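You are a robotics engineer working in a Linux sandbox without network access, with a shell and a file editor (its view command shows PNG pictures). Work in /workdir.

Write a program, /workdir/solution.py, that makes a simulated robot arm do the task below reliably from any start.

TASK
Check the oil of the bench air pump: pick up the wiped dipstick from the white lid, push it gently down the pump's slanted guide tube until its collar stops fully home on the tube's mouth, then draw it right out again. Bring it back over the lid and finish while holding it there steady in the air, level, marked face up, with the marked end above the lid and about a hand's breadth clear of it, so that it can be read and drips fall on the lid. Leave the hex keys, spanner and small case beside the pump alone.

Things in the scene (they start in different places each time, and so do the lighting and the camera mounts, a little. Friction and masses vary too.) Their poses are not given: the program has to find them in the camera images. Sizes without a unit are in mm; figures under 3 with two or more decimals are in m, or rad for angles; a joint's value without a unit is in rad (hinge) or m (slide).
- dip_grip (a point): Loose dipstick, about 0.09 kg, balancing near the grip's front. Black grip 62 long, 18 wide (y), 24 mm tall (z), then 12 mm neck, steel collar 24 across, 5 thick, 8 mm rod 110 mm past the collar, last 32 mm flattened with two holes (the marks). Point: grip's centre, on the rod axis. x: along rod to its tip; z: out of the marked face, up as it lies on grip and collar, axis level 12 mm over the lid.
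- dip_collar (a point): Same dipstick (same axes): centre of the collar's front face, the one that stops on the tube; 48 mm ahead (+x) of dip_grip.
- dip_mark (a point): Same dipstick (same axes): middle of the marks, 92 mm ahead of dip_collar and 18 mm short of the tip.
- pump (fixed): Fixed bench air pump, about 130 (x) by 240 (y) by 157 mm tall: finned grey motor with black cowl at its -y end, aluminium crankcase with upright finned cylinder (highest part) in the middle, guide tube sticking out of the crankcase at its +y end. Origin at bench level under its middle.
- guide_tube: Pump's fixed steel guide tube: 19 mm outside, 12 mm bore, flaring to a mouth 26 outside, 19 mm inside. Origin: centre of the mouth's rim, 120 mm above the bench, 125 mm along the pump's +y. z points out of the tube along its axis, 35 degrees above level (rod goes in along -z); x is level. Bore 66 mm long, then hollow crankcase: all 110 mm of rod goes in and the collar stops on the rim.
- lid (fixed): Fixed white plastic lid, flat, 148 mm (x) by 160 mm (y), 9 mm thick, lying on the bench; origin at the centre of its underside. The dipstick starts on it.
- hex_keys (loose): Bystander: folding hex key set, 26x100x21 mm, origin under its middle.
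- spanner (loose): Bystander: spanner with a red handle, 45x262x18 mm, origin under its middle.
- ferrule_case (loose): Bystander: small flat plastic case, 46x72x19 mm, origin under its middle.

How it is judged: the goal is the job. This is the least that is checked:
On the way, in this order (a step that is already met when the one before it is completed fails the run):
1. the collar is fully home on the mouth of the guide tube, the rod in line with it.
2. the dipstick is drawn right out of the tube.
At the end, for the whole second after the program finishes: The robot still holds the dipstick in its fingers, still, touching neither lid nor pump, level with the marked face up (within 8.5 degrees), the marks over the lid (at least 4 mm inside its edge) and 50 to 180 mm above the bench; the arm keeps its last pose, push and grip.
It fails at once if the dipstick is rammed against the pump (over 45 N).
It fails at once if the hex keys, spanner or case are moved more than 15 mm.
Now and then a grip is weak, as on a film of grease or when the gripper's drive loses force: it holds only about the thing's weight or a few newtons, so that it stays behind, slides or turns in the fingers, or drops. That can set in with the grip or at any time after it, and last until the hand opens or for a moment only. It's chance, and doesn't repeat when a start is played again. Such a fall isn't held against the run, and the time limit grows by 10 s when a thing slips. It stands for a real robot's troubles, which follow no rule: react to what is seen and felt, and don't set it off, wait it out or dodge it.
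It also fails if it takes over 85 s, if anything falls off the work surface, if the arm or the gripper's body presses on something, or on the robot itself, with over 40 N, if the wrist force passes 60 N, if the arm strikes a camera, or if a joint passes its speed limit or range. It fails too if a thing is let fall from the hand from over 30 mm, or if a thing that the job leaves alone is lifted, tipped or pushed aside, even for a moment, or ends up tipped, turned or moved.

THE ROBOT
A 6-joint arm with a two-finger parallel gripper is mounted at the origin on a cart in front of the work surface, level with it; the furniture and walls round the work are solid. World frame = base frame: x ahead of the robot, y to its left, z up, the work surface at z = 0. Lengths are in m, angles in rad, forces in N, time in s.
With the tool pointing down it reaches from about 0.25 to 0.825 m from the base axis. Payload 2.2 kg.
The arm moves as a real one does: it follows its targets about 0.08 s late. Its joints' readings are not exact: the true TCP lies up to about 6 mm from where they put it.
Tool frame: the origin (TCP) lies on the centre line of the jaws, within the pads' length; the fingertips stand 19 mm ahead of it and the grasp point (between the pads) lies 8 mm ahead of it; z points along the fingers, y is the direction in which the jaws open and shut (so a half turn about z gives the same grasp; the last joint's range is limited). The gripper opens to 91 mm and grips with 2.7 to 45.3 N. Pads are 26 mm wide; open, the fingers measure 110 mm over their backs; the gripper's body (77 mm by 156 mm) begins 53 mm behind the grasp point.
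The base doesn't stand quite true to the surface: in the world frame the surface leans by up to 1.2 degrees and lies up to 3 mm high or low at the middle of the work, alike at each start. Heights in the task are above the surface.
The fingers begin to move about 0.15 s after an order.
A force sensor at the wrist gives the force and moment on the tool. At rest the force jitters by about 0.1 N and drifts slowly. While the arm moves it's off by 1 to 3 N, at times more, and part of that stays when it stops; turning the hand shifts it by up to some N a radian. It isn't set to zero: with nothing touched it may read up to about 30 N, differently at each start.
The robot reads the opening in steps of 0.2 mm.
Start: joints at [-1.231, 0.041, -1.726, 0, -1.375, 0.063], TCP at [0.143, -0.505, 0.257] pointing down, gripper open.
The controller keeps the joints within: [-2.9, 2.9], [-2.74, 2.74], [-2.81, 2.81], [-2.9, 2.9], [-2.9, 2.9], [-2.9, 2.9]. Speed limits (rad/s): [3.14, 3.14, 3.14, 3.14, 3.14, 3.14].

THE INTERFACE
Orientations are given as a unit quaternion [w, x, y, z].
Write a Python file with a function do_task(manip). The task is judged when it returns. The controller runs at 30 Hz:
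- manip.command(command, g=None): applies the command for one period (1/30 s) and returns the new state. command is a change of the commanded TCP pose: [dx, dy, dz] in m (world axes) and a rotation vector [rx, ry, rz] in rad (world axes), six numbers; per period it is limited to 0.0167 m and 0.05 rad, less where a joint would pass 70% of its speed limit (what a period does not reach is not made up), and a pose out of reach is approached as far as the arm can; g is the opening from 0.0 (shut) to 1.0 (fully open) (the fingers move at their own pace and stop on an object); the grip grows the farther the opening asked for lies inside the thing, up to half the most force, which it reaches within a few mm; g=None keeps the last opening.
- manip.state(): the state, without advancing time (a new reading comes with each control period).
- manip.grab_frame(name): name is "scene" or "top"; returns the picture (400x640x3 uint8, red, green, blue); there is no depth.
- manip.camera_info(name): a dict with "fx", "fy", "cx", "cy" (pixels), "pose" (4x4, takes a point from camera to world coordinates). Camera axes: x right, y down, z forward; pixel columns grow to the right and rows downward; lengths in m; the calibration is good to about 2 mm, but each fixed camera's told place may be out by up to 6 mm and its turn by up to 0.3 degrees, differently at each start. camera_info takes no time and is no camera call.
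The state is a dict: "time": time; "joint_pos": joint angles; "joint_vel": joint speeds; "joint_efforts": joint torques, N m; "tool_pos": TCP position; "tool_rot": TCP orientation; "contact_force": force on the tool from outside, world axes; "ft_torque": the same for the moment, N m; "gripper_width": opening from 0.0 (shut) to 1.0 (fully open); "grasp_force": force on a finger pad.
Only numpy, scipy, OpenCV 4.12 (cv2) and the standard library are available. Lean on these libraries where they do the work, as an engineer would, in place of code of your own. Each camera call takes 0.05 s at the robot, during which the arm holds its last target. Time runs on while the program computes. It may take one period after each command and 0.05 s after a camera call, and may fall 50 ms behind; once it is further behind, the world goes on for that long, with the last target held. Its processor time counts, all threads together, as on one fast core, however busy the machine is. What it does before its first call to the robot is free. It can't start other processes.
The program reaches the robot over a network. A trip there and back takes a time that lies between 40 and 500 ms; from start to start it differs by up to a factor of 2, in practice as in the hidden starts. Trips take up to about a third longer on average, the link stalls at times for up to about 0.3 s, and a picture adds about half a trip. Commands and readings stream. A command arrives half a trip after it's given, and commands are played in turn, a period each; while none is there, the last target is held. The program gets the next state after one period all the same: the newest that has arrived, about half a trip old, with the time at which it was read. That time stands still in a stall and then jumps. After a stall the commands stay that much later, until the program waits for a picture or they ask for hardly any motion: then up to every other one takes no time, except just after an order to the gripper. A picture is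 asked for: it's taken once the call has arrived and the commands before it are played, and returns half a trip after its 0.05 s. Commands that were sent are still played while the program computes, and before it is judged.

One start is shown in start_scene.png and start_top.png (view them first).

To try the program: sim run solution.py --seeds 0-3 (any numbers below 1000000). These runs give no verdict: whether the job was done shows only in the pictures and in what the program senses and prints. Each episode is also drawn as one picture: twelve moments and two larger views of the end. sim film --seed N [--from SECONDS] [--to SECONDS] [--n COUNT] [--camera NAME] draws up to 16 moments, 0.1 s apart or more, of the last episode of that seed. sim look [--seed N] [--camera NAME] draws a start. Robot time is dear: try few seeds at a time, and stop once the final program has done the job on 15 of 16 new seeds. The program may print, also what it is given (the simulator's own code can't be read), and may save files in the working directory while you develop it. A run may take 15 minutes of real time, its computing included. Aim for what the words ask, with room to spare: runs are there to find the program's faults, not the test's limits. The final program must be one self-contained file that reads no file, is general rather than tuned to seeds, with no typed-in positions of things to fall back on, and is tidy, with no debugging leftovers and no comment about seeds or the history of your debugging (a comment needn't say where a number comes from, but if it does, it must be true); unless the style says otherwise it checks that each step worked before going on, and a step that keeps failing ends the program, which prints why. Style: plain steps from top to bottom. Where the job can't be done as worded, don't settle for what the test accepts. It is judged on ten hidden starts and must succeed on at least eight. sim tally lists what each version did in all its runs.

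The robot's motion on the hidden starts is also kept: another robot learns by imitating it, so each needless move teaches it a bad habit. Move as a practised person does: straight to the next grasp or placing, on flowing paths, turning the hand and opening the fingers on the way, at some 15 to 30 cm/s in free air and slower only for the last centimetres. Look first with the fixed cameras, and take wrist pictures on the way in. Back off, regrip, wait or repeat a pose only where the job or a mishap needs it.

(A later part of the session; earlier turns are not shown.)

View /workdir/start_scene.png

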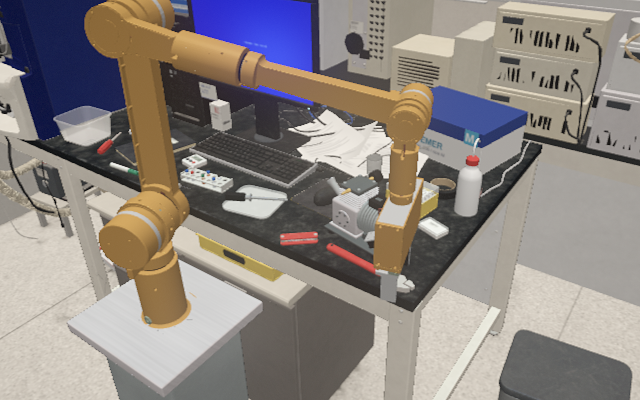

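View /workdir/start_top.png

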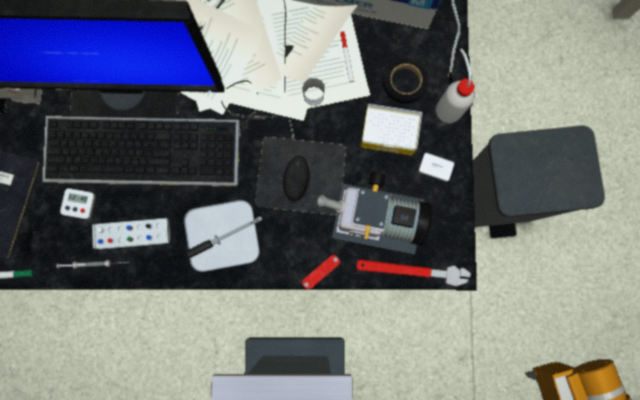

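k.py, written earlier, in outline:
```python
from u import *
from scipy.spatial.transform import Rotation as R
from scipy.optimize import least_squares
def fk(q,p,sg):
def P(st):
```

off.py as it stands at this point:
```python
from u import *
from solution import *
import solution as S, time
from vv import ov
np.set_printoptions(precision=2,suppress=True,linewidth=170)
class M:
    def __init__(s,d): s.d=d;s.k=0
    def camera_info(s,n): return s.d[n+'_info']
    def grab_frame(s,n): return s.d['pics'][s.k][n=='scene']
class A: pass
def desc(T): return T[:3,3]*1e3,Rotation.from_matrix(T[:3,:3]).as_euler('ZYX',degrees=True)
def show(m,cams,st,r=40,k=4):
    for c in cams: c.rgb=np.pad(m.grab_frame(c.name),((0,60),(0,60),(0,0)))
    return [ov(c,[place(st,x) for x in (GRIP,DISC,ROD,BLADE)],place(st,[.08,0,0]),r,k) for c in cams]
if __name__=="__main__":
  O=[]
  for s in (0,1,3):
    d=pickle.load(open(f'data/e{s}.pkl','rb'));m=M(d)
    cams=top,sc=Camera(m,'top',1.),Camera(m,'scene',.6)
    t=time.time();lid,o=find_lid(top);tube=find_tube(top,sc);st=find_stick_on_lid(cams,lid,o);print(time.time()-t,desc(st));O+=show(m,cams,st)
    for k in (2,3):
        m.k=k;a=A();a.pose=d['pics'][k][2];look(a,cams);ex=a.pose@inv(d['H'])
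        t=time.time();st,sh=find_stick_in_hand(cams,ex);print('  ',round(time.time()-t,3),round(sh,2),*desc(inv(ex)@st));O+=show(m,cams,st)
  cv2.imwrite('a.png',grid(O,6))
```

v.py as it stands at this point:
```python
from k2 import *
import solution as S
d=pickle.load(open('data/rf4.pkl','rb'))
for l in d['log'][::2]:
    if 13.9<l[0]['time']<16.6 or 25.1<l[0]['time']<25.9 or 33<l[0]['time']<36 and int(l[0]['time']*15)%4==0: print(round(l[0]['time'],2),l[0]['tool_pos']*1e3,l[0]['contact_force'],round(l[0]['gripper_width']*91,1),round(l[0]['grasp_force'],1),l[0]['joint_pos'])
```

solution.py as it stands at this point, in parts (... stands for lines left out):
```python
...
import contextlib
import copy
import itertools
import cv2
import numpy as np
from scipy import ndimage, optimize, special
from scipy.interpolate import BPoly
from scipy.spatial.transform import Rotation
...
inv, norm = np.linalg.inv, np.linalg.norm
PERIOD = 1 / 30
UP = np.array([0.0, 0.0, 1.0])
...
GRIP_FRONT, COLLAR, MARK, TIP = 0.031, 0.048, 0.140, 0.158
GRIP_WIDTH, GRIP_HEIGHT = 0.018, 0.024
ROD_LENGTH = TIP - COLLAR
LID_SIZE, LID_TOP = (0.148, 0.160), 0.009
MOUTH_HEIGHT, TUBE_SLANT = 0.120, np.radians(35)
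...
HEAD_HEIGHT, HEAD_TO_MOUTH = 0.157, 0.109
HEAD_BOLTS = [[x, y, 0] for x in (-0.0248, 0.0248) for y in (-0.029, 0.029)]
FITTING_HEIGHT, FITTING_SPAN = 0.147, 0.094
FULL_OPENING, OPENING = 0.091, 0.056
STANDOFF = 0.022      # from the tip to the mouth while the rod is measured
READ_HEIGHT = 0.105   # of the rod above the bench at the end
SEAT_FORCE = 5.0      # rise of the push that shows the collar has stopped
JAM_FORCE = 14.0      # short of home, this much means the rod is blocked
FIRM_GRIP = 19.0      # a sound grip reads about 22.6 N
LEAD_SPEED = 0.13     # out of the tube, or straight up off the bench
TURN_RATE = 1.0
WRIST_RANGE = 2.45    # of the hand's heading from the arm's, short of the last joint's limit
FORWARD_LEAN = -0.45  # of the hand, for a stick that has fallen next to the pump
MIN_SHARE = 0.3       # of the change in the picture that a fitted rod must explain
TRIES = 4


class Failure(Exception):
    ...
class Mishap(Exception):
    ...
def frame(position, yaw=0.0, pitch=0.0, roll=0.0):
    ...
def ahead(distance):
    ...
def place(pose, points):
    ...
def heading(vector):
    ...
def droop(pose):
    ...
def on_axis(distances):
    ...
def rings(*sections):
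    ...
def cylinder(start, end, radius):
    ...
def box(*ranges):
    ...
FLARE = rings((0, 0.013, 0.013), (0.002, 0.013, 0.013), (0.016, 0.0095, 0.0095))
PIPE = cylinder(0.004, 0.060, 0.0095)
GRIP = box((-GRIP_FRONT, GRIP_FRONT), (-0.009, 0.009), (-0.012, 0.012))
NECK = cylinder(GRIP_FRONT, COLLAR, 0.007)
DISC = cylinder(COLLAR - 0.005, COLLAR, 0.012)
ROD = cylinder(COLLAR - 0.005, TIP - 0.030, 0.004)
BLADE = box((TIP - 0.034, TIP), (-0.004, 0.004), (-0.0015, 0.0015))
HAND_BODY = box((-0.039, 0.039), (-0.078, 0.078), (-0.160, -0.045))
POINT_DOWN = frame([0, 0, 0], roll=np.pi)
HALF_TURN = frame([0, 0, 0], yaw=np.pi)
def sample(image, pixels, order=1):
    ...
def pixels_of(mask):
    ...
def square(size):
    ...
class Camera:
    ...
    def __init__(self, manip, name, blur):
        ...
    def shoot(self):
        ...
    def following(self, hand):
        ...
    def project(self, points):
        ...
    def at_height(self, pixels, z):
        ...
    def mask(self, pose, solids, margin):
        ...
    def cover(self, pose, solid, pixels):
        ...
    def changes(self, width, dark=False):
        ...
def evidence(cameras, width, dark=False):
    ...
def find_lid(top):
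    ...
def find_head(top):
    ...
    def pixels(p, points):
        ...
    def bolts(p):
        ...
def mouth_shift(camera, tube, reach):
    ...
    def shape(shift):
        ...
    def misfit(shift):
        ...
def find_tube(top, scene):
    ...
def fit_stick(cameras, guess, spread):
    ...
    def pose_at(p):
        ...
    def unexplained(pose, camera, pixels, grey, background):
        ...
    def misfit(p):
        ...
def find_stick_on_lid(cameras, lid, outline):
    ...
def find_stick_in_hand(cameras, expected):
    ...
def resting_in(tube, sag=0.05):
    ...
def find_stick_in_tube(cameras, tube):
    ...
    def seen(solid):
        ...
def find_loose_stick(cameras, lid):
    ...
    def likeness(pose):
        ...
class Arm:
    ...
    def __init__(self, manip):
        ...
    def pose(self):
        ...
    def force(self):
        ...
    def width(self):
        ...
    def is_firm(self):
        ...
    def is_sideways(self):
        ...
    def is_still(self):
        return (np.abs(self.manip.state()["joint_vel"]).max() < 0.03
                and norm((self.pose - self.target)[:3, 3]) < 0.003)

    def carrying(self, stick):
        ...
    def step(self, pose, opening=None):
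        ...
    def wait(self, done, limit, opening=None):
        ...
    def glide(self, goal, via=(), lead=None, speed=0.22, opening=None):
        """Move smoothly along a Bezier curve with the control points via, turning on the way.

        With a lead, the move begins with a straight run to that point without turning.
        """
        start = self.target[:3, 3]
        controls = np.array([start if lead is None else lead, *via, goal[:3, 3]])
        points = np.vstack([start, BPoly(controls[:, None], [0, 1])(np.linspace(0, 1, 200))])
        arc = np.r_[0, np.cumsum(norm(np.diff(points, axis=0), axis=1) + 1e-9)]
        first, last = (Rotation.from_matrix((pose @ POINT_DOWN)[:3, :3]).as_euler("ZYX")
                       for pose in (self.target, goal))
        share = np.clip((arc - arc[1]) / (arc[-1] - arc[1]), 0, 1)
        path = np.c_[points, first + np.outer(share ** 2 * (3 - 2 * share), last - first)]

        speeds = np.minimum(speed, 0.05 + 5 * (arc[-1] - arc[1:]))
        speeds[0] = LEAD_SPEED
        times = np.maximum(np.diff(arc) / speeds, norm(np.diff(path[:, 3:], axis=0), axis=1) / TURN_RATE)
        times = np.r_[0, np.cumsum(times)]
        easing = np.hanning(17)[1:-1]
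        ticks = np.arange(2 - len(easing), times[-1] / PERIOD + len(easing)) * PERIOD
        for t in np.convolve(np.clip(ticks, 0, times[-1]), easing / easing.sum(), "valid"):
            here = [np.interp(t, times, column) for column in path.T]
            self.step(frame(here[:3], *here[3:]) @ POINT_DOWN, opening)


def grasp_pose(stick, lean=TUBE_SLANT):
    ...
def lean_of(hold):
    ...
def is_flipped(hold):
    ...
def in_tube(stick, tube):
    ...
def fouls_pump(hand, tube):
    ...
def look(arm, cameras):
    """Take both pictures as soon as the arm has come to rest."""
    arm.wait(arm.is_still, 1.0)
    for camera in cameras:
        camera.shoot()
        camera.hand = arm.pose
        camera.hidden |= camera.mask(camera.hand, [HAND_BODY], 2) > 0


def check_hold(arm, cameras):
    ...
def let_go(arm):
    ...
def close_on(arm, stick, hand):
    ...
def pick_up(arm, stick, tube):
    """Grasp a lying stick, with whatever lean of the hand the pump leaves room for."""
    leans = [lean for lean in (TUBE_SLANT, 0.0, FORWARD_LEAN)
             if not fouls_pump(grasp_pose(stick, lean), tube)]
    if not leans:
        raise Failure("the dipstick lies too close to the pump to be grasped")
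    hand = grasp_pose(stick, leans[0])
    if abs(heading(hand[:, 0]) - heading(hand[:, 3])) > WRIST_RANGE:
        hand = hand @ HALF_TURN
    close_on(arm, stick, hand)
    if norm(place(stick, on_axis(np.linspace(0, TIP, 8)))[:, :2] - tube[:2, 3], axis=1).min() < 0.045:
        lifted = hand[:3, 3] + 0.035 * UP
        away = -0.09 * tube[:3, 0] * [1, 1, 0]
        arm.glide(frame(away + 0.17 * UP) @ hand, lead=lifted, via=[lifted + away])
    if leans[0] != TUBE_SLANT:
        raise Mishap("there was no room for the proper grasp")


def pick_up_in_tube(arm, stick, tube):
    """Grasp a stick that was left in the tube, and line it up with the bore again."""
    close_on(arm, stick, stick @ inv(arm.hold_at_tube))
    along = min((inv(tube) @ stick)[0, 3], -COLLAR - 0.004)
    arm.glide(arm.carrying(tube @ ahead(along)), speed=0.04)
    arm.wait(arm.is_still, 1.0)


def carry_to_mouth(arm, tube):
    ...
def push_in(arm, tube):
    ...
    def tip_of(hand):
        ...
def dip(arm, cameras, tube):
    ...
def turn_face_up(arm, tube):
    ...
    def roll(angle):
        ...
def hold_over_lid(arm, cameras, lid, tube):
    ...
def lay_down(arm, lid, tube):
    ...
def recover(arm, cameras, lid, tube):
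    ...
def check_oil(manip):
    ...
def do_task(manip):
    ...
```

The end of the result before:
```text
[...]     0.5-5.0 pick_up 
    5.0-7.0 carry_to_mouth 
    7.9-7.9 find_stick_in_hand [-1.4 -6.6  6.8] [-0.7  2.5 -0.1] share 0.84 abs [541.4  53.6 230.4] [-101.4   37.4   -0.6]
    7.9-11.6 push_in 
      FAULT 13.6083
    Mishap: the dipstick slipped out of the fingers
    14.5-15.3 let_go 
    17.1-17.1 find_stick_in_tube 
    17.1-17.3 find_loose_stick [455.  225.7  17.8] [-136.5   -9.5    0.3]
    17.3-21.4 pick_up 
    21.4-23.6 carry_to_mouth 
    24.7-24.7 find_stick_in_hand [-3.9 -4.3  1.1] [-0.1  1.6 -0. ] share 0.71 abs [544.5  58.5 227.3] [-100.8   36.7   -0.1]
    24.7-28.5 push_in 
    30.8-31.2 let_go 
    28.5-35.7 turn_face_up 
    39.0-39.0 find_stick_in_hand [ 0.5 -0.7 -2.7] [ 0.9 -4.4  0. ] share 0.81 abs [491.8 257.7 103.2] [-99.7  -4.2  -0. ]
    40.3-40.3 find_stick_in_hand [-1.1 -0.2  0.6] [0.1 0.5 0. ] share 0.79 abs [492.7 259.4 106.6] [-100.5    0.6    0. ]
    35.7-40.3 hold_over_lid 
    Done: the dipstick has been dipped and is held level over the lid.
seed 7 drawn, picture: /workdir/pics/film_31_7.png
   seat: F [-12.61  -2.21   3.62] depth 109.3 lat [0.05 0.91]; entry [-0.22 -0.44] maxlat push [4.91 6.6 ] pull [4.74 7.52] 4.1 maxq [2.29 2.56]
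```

```bash
cd /workdir; python3 - <<'E'
from k import *
d=pickle.load(open('data/r5.pkl','rb'))
for l in d['log'][::6]:
    if 9.3<l[0]['time']<21: print(round(l[0]['time'],1),l[2][:5],l[1][:3,3]*1e3,(l[0]['tool_pos']-l[1][:3,3])*1e3,l[0]['joint_pos'],l[0]['joint_vel'],l[0]['contact_force'].round())
E
sim tally | tail -5
```

View /workdir/pics/film_30_5.png

View /workdir/pics/film_29_4.png

```text
9.6 pick_ [483.58 211.94 197.3 ] [ 0.2  -0.38  1.01] [ 0.68  0.38 -1.59 -0.4  -1.65  2.47] [ 0.  0.  0. -0. -0. -0.] [ 2. -3. -3.]
9.8 pick_ [494.35 200.15 198.11] [-10.49  11.47   0.2 ] [ 0.68  0.38 -1.59 -0.4  -1.65  2.47] [-0.01  0.    0.01  0.    0.   -0.05] [ 2. -3. -3.]
10.0 pick_ [517.86 174.43 198.99] [-15.13  21.61   0.51] [ 0.65  0.37 -1.59 -0.44 -1.61  2.38] [-0.19 -0.13 -0.17 -0.41  0.44 -0.75] [ 2. -2. -3.]
10.1 pick_ [533.78 157.   198.77] [-11.52  17.94   1.3 ] [ 0.63  0.33 -1.65 -0.51 -1.52  2.24] [-0.09 -0.29 -0.39 -0.39  0.57 -0.82] [ 2. -3. -2.]
10.4 pick_ [546.5  143.08 198.02] [-8.91 15.29  1.99] [ 0.61  0.27 -1.73 -0.58 -1.4   2.08] [-0.09 -0.33 -0.42 -0.32  0.63 -0.79] [-0. -3. -3.]
10.6 pick_ [557.65 130.88 196.89] [-7.07 13.24  2.55] [ 0.59  0.2  -1.82 -0.64 -1.26  1.92] [-0.14 -0.34 -0.42 -0.25  0.68 -0.82] [-1. -3. -2.]
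10.8 pick_ [567.84 119.73 195.4 ] [-6.55 12.76  3.17] [ 0.55  0.13 -1.9  -0.68 -1.13  1.76] [-0.19 -0.34 -0.4  -0.16  0.72 -0.89] [ 0. -2. -4.]
11.0 pick_ [577.39 109.28 193.56] [-5.36 11.5   3.69] [ 0.51  0.07 -1.98 -0.7  -0.97  1.56] [-0.26 -0.31 -0.34 -0.    0.75 -1.03] [-1. -4. -2.]
11.2 pick_ [586.48  99.32 191.33] [-4.31 10.66  5.36] [ 0.45  0.01 -2.04 -0.68 -0.83  1.35] [-0.33 -0.25 -0.26  0.24  0.75 -1.25] [-1. -5. -3.]
11.3 pick_ [595.25  89.72 188.67] [-4.56 10.51  5.67] [ 0.38 -0.03 -2.08 -0.61 -0.69  1.07] [-0.38 -0.16 -0.14  0.61  0.67 -1.63] [-2. -6. -3.]
11.6 pick_ [603.78  80.39 185.52] [-4.15  9.18  5.24] [ 0.3  -0.05 -2.09 -0.41 -0.57  0.66] [-0.41 -0.03 -0.    1.2   0.43 -2.17] [-1. -6. -3.]
11.8 pick_ [612.11  71.27 181.8 ] [-10.16   9.08   1.69] [ 0.22 -0.05 -2.08 -0.16 -0.52  0.24] [-0.38  0.04  0.15  1.38  0.09 -2.21] [-3. -8. -3.]
12.0 pick_ [620.3   62.31 177.4 ] [-9.82 11.49  5.77] [ 0.15 -0.03 -2.04  0.1  -0.53 -0.17] [-0.36  0.14  0.21  1.19 -0.19 -2.04] [-2. -8. -2.]
12.1 pick_ [628.35  53.5  172.17] [-11.84  13.39   7.05] [ 0.07  0.01 -1.99  0.34 -0.59 -0.56] [-0.45  0.28  0.33  1.21 -0.48 -2.17] [-2. -8. -1.]
12.4 pick_ [636.25  44.86 165.91] [-10.82  12.2    7.65] [-0.02  0.08 -1.91  0.54 -0.71 -0.97] [-0.38  0.39  0.41  0.66 -0.66 -1.64] [-1. -9. -2.]
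12.6 pick_ [643.95  36.42 158.38] [-10.25  11.57   8.44] [-0.09  0.17 -1.82  0.63 -0.86 -1.27] [-0.27  0.46  0.47  0.28 -0.7  -1.23] [ -1. -10.  -3.]
12.8 pick_ [651.37  28.31 149.24] [-9.94 11.31  9.8 ] [-0.13  0.27 -1.72  0.67 -1.   -1.49] [-0.18  0.5   0.53  0.06 -0.69 -0.99] [  0. -10.  -2.]
13.0 pick_ [658.32  20.7  138.06] [-9.37 12.23 12.5 ] [-0.16  0.37 -1.62  0.67 -1.12 -1.66] [-0.1   0.52  0.56 -0.   -0.66 -0.86] [  0. -12.  -3.]
13.2 pick_ [664.58  13.85 124.29] [-8.46 12.   15.09] [-0.17  0.47 -1.5   0.64 -1.25 -1.82] [-0.03  0.53  0.59 -0.16 -0.61 -0.77] [ 0. -9. -4.]
13.4 pick_ [669.83   8.1  107.01] [-7.42 10.52 18.29] [-0.17  0.58 -1.38  0.61 -1.37 -1.97] [ 0.    0.53  0.59 -0.23 -0.56 -0.73] [ 2. -9. -3.]
13.6 pick_ [673.76   3.8   83.9 ] [-6.05  6.17 23.67] [-0.17  0.68 -1.27  0.55 -1.47 -2.12] [ 0.06  0.52  0.56 -0.28 -0.48 -0.73] [  2. -11.  -0.]
13.8 pick_ [675.61   1.78  50.55] [-3.78  3.63 31.87] [-0.15  0.79 -1.15  0.49 -1.56 -2.27] [ 0.11  0.53  0.51 -0.32 -0.36 -0.75] [  3. -11.  -2.]
14.0 pick_ [675.69   1.69  36.06] [-2.34  2.67 13.59] [-0.13  0.88 -1.09  0.44 -1.6  -2.37] [ 0.05  0.25  0.11 -0.1  -0.   -0.27] [  5. -10.  -3.]
14.2 pick_ [675.69   1.69  33.92] [-2.58  3.94  6.37] [-0.13  0.9  -1.08  0.44 -1.6  -2.39] [ 0.01  0.02  0.01 -0.    0.   -0.03] [ 6. -7.  4.]
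14.4 pick_ [675.69   1.69  33.91] [-2.57  4.21  5.93] [-0.13  0.9  -1.08  0.44 -1.6  -2.4 ] [-0. -0.  0.  0. -0. -0.] [ 6. -7.  4.]
14.6 pick_ [675.69   1.69  33.91] [-2.98  3.09  4.68] [-0.13  0.9  -1.08  0.43 -1.6  -2.4 ] [ 0.    0.02 -0.   -0.05  0.04 -0.  ] [  4. -10.  -2.]
14.7 pick_ [675.69   1.69  33.91] [-2.56  2.77  3.09] [-0.13  0.9  -1.08  0.43 -1.59 -2.4 ] [-0.    0.   -0.   -0.    0.01 -0.  ] [  4. -10.  -3.]
14.9 carry [675.69   1.69  34.03] [-2.37  2.64  2.85] [-0.13  0.9  -1.08  0.43 -1.59 -2.4 ] [ 0. -0.  0. -0.  0. -0.] [  4. -10.  -1.]
15.1 carry [675.69   1.69  41.45] [-2.33  2.63 -4.58] [-0.13  0.9  -1.08  0.43 -1.59 -2.4 ] [-0.  0.  0. -0. -0. -0.] [  3. -10.  -0.]
15.3 carry [675.69   1.69  64.64] [ -2.43   2.19 -27.96] [-0.13  0.9  -1.08  0.43 -1.59 -2.4 ] [ 0.   -0.01 -0.   -0.02  0.    0.  ] [  3. -10.  -3.]
15.6 carry [672.02   3.54  93.73] [ -0.39   0.34 -36.5 ] [-0.13  0.87 -1.08  0.43 -1.62 -2.38] [-0.   -0.14 -0.   -0.   -0.16  0.11] [  3. -10.  -6.]
15.8 carry [667.9    5.57 107.88] [  2.51   2.39 -16.39] [-0.13  0.78 -1.15  0.46 -1.58 -2.28] [-0.07 -0.6  -0.61  0.21  0.5   0.73] [ 3. -9. -4.]
16.0 carry [663.78   7.57 118.72] [  1.71   2.55 -10.71] [-0.14  0.67 -1.27  0.5  -1.47 -2.13] [-0.04 -0.51 -0.58  0.15  0.57  0.76] [  2. -11.  -5.]
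16.1 carry [659.63   9.55 127.92] [ 1.93  2.48 -9.49] [-0.15  0.58 -1.37  0.52 -1.36 -1.99] [ 0.   -0.48 -0.54  0.07  0.58  0.82] [  2. -11.  -3.]
16.4 carry [655.44  11.52 136.11] [ 1.72 -0.22 -7.19] [-0.14  0.48 -1.48  0.52 -1.24 -1.8 ] [ 0.05 -0.44 -0.48  0.    0.56  0.92] [  1. -11.  -3.]
16.6 carry [651.2   13.48 143.6 ] [ 2.1   0.77 -5.81] [-0.13  0.4  -1.57  0.51 -1.13 -1.6 ] [ 0.12 -0.39 -0.41 -0.16  0.52  1.05] [  1. -11.  -5.]
16.8 carry [646.89  15.44 150.59] [ 1.86  0.93 -4.9 ] [-0.1   0.32 -1.65  0.46 -1.03 -1.37] [ 0.17 -0.34 -0.33 -0.3   0.45  1.21] [ -1. -10.  -2.]
17.0 carry [642.5   17.41 157.21] [ 1.99  0.91 -4.79] [-0.06  0.27 -1.7   0.39 -0.95 -1.12] [ 0.2  -0.27 -0.26 -0.44  0.34  1.36] [-0. -9. -3.]
17.2 carry [638.    19.38 163.55] [ 1.93  0.91 -4.52] [-0.02  0.22 -1.75  0.29 -0.9  -0.84] [ 0.22 -0.2  -0.18 -0.55  0.2   1.48] [ 1. -9. -3.]
17.4 carry [633.37  21.38 169.68] [ 1.93  0.85 -4.34] [ 0.03  0.19 -1.77  0.17 -0.87 -0.54] [ 0.22 -0.12 -0.09 -0.59  0.04  1.53] [-2. -9. -2.]
17.6 carry [628.58  23.4  175.66] [ 4.06  0.79 -3.55] [ 0.07  0.17 -1.78  0.06 -0.87 -0.24] [ 0.2  -0.05 -0.01 -0.53 -0.1   1.48] [-2. -8. -1.]
17.8 carry [623.59  25.45 181.55] [ 1.78  0.6  -6.36] [ 0.11  0.16 -1.78 -0.03 -0.91  0.04] [ 0.17  0.    0.   -0.41 -0.25  1.36] [-1. -7. -5.]
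18.0 carry [618.35  27.54 187.39] [-0.39  0.21 -6.31] [ 0.14  0.17 -1.77 -0.1  -0.97  0.3 ] [ 0.13  0.03  0.13 -0.27 -0.32  1.23] [-1. -7. -4.]
18.2 carry [612.8   29.68 193.24] [ 0.25  0.12 -5.45] [ 0.16  0.18 -1.74 -0.14 -1.04  0.53] [ 0.09  0.08  0.16 -0.14 -0.36  1.11] [-1. -6. -2.]
18.4 carry [606.84  31.89 199.17] [ 0.57  0.09 -5.29] [ 0.17  0.19 -1.71 -0.16 -1.11  0.75] [ 0.05  0.08  0.17 -0.03 -0.36  1.02] [-2. -5. -2.]
18.5 carry [600.33  34.17 205.24] [ 2.23 -0.94 -5.97] [ 0.18  0.21 -1.68 -0.16 -1.17  0.92] [ 0.02  0.07  0.16  0.   -0.34  0.96] [ 1. -6. -4.]
18.8 carry [593.03  36.54 211.59] [ 3.27 -1.59 -5.71] [ 0.18  0.22 -1.65 -0.15 -1.24  1.12] [ 0.    0.05  0.14  0.11 -0.29  0.92] [ 1. -6. -3.]
19.0 carry [584.49  39.01 218.38] [ 4.04  1.05 -5.76] [ 0.18  0.23 -1.62 -0.12 -1.3   1.31] [-0.03  0.    0.09  0.16 -0.24  0.9 ] [ 1. -4. -2.]
19.1 carry [573.57  41.51 226.  ] [ 8.16  0.94 -9.74] [ 0.17  0.23 -1.61 -0.09 -1.33  1.46] [-0.05  0.    0.04  0.18 -0.18  0.89] [ 1. -4. -2.]
19.4 carry [555.31  42.45 235.01] [ 16.28   2.95 -11.45] [ 0.16  0.21 -1.61 -0.05 -1.37  1.66] [-0.05 -0.13 -0.    0.19 -0.11  0.89] [ 2. -4. -3.]
19.5 carry [545.55  35.22 233.25] [15.84 12.41  2.47] [ 0.15  0.18 -1.62 -0.01 -1.38  1.82] [-0.06 -0.28 -0.21  0.19 -0.05  0.86] [ 3. -4. -3.]
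19.8 carry [545.23  33.76 232.26] [-2.69  7.11  5.95] [ 0.13  0.13 -1.67  0.01 -1.38  1.9 ] [-0.08 -0.03 -0.09  0.03  0.    0.02] [ 2. -4. -2.]
19.9 carry [545.23  33.76 232.25] [-3.55  3.38  3.03] [ 0.12  0.13 -1.68  0.01 -1.38  1.9 ] [-0.02 -0.   -0.    0.01  0.02  0.  ] [ 2. -5. -2.]
20.1 carry [545.23  33.76 232.25] [-3.19  2.87  2.8 ] [ 0.12  0.13 -1.68  0.01 -1.38  1.9 ] [-0.    0.   -0.    0.    0.01  0.  ] [ 2. -5. -2.]
20.4 carry [545.23  33.76 232.25] [-3.18  2.74  2.54] [ 0.12  0.13 -1.68  0.01 -1.37  1.9 ] [-0. -0. -0. -0.  0. -0.] [ 2. -5. -2.]
20.5 carry [545.23  33.76 232.25] [-3.16  2.74  2.48] [ 0.12  0.13 -1.68  0.01 -1.37  1.9 ] [ 0. -0. -0. -0.  0. -0.] [ 2. -5. -2.]
20.8 carry [545.23  33.76 232.25] [-3.15  2.76  2.46] [ 0.12  0.13 -1.68  0.01 -1.37  1.9 ] [-0.  0.  0.  0.  0. -0.] [ 2. -5. -2.]
version 11, logged.py: 1 runs, on seeds 2; peak wrist force 11 N, highest fall 0 mm, largest shift of a thing to be left alone 0 mm
version 12, logged.py: 1 runs, on seeds 4; peak wrist force 12 N, highest fall 73 mm, largest shift of a thing to be left alone 0 mm
version 13, logged.py: 1 runs, on seeds 5; peak wrist force 31 N, highest fall 97 mm, largest shift of a thing to be left alone 0 mm
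version 14, logged.py: 1 runs, on seeds 7; peak wrist force 14 N, highest fall 98 mm, largest shift of a thing to be left alone 0 mm
The program as it stands hasn't run.
```

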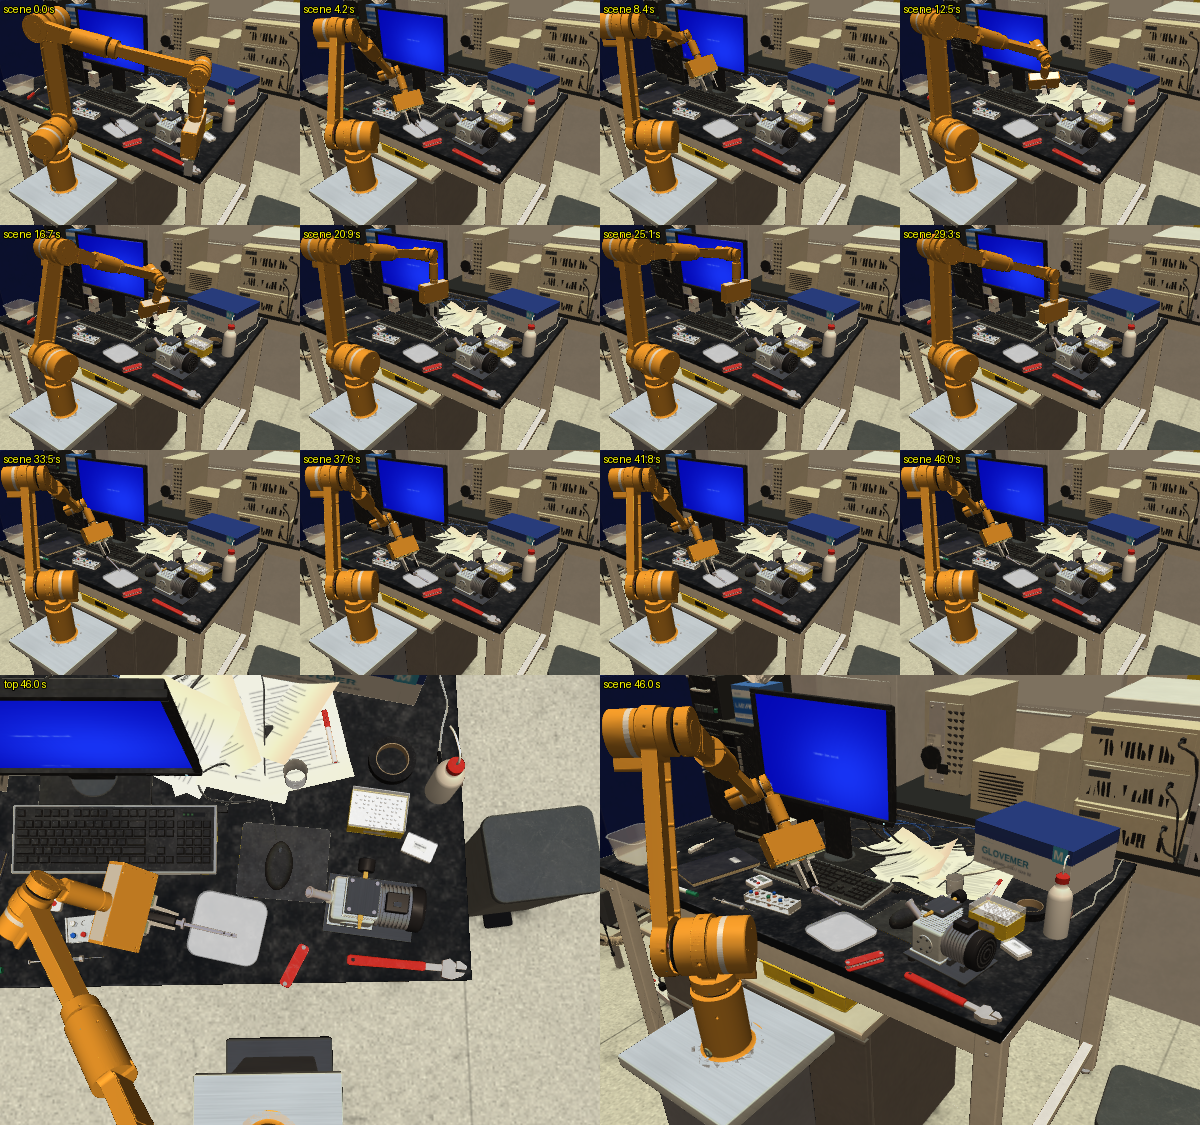

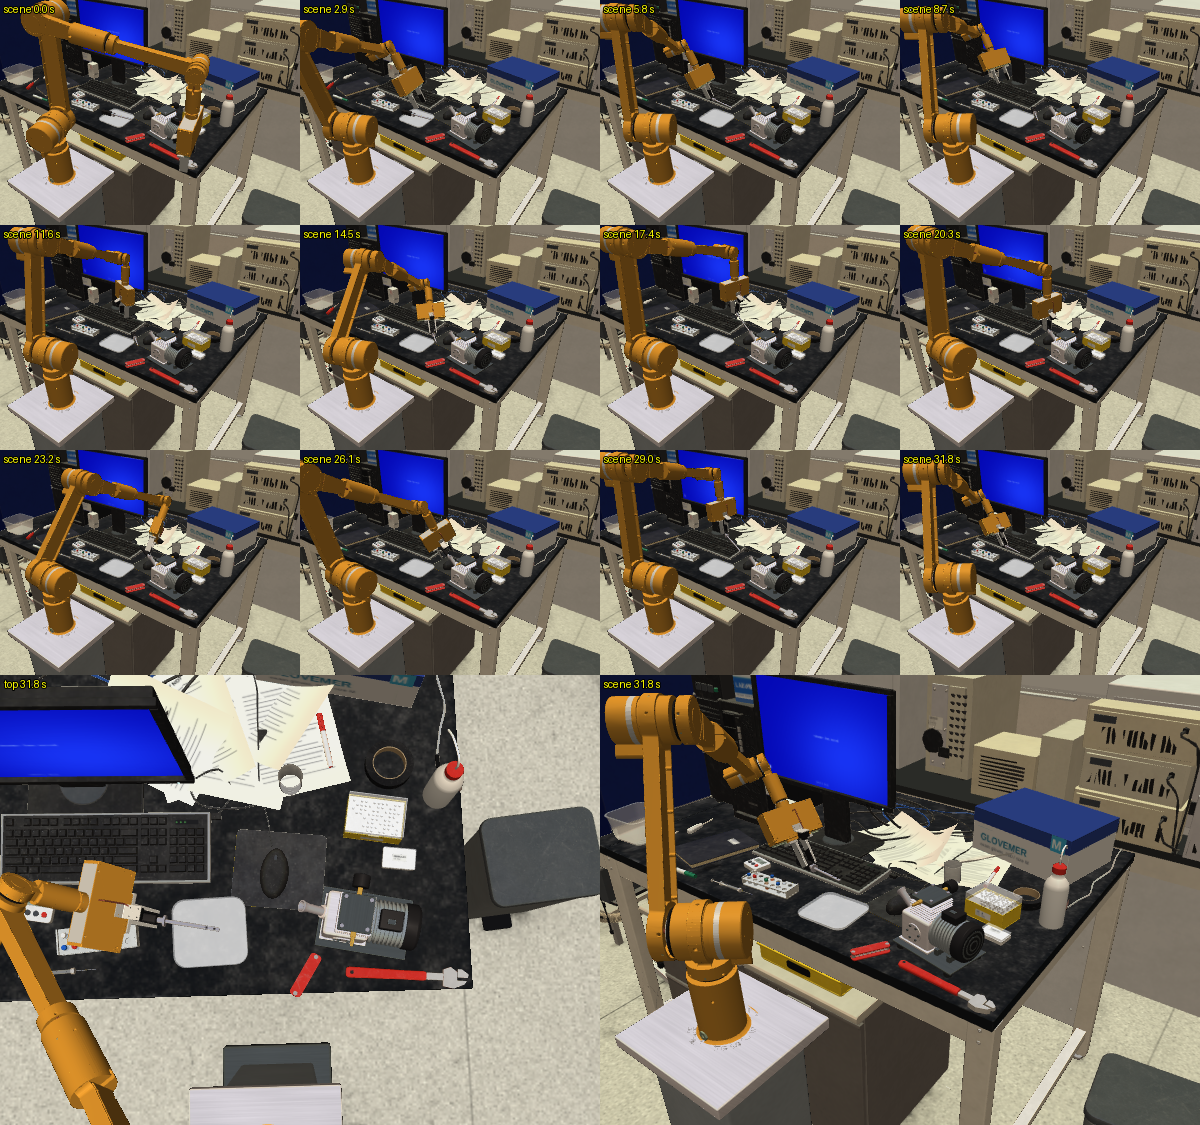

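```bash
cd /workdir; cat > ed.py <<'E'
s=open('solution.py').read()
def R(a,b):
    global s
    assert s.count(a)==1,a
    s=s.replace(a,b)
R('''        times = np.maximum(np.diff(arc) / speeds, norm(np.diff(path[:, 3:], axis=0), axis=1) / TURN_RATE)
''','''        rate = TURN_RATE if abs(last - first)[0] < 1.3 else SWING_RATE
        times = np.maximum(np.diff(arc) / speeds, norm(np.diff(path[:, 3:], axis=0), axis=1) / rate)
''')
R('TURN_RATE = 1.0\n','TURN_RATE = 1.0       # of the hand\nSWING_RATE = 0.65     # in wide swings, where the wrist joints outrun the hand\n')
R('''    arm.wait(arm.is_still, 1.0)
    for camera in cameras:''','''    if not arm.wait(arm.is_still, 2.0):
        arm.target = arm.pose   # the controller cut a move short and does not make it up
    for camera in cameras:''')
R('''        return (np.abs(self.manip.state()["joint_vel"]).max() < 0.03
                and norm((self.pose - self.target)[:3, 3]) < 0.003)
''','''        """Whether the arm rests at its target."""
        error = self.pose - self.target
        return (np.abs(self.manip.state()["joint_vel"]).max() < 0.03
                and norm(error[:3, 3]) < 0.003 and np.abs(error[:3, :3]).max() < 0.015)
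''')
R('''    if norm(place(stick, on_axis(np.linspace(0, TIP, 8)))[:, :2] - tube[:2, 3], axis=1).min() < 0.045:
        lifted''','''    length = place(stick, on_axis(np.linspace(0, TIP, 12)))
    if norm(length[:, :2] - place(tube, [0.02, 0, 0])[:2], axis=1).min() < 0.045:
        # It lies under the tube and has to come out from there before it can rise.
        lifted''')
open('solution.py','w').write(s)
E
grep -q SWING_RATE solution.py || python3 ed.py
mkdir -p looks; for s in $(seq 500 539); do for c in top; do f=$(sim look --seed $s --camera $c | awk '{print $2}'); mv $f looks/${c}_$s.png; done; done
cat > v.py <<'E'
from off import *
d=load(0);O=[]
class M3:
    def camera_info(s,n): return d[n+'_info']
    def grab_frame(s,n): return s.im
for s in range(500,540):
    m=M3();m.im=cv2.imread(f'looks/top_{s}.png')[...,::-1].copy();top=Camera(m,'top',1.);t2=Camera(m,'top',1.)
    try:
        lid,o=find_lid(top);tube=find_tube(top,t2);st=find_stick_on_lid([top],lid,o)
    except Exception as e: print(s,'FAIL',repr(e));continue
    h=grasp_pose(st)
    print(s,tube[:2,3]*1e3,round(np.degrees(heading(tube[:,0]))),st[:2,3]*1e3,round(np.degrees(heading(st[:,0]))),'wrist',round(abs(heading(h[:,0])-heading(h[:,3])),2),'gap',round(norm(place(st,[TIP,0,0])[:2]-tube[:2,3])*1e3))
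    top.rgb=m.im;im=ov(top,[place(st,x) for x in (GRIP,DISC,ROD,BLADE)]+[place(tube,FLARE)],(st[:3,3]+tube[:3,3])/2,95,2);O.append(im[110:270])
cv2.imwrite('a.png',grid(O,5))
E
python3 v.py
```

View /workdir/a.png

```text
500 [529.3  -69.56] -94 [488.54 201.02] -66 wrist 1.53 gap 128
501 [531.56 -99.16] -88 [474.88 200.89] -66 wrist 1.53 gap 156
502 [ 490.07 -102.76] -91 [485.35 119.33] -79 wrist 1.6 gap 72
503 [ 509.03 -116.77] -88 [526.11 121.16] -87 wrist 1.72 gap 84
504 [484.06 -73.33] -83 [480.06 150.16] -109 wrist 2.19 gap 93
505 [497.05 -69.31] -70 [519.68 192.43] -76 wrist 1.65 gap 125
506 [491.12 -83.97] -98 [488.4  189.73] -97 wrist 2.05 gap 119
507 [505.48 -69.75] -77 [486.64 143.45] -101 wrist 2.03 gap 76
508 [ 549.37 -123.33] -104 [474.7  156.05] -79 wrist 1.68 gap 132
509 [479.59 -55.18] -80 [484.18 209.75] -105 wrist 2.23 gap 119
510 [ 494.12 -103.11] -90 [425.64 101.94] -59 wrist 1.24 gap 71
511 [476.86 -99.74] -73 [493.37 172.17] -90 wrist 1.89 gap 115
512 [ 542.8  -111.03] -100 [489.9  138.45] -79 wrist 1.63 gap 97
513 [ 509.4  -118.31] -95 [491.7  171.44] -109 wrist 2.21 gap 156
514 [499.98 -67.09] -92 [475.63 218.87] -87 wrist 1.94 gap 129
515 [ 466.39 -143.65] -70 [500.05 182.16] -98 wrist 2.05 gap 170
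516 [472.15 -93.64] -84 [505.59 161.35] -106 wrist 2.14 gap 104
517 [549.17 -95.52] -103 [515.95 188.12] -92 wrist 1.93 gap 131
518 [453.99 -75.76] -78 [490.7  141.84] -100 wrist 2.01 gap 63
519 [ 480.36 -128.55] -89 [478.32 201.21] -115 wrist 2.38 gap 198
520 [531.26 -97.08] -106 [470.55 152.45] -97 wrist 2.0 gap 123
521 [ 555.31 -105.33] -106 [509.21 196.61] -109 wrist 2.25 gap 180
522 [516.05 -75.9 ] -102 [491.9  189.15] -99 wrist 2.08 gap 119
523 [469.64 -81.29] -85 [488.5  115.08] -98 wrist 1.92 gap 40
524 [529.6 -65.9] -89 [531.87 159.82] -112 wrist 2.23 gap 97
525 [ 536.29 -109.36] -104 [468.66 228.83] -75 wrist 1.75 gap 187
526 [ 512.26 -106.94] -77 [520.07 176.18] -69 wrist 1.52 gap 149
527 [498.91 -77.1 ] -96 [473.82 170.05] -59 wrist 1.36 gap 125
528 [ 558.67 -106.89] -104 [500.27 165.12] -90 wrist 1.87 gap 128
529 [501.98 -97.51] -76 [512.74 214.54] -99 wrist 2.11 gap 157
530 [ 513.38 -126.74] -88 [539.23 199.56] -112 wrist 2.3 gap 183
531 [ 523.32 -118.27] -100 [517.07 118.35] -113 wrist 2.18 gap 113
532 [493.25 -95.77] -81 [460.92 174.81] -98 wrist 2.06 gap 127
533 [503.54 -87.33] -96 [471.67 156.04] -84 wrist 1.77 gap 88
534 [447.77 -90.69] -69 [452.98 119.66] -88 wrist 1.77 gap 54
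535 [511.83 -91.49] -82 [501.86 176.27] -113 wrist 2.3 gap 143
536 [506.99 -78.29] -93 [441.47 141.93] -66 wrist 1.43 gap 76
537 [480.39 -65.68] -87 [482.03 165.4 ] -101 wrist 2.08 gap 82
538 [481.15 -64.02] -72 [488.91 200.36] -107 wrist 2.24 gap 119
539 [ 458.71 -100.  ] -72 [473.58 180.31] -86 wrist 1.85 gap 125
```

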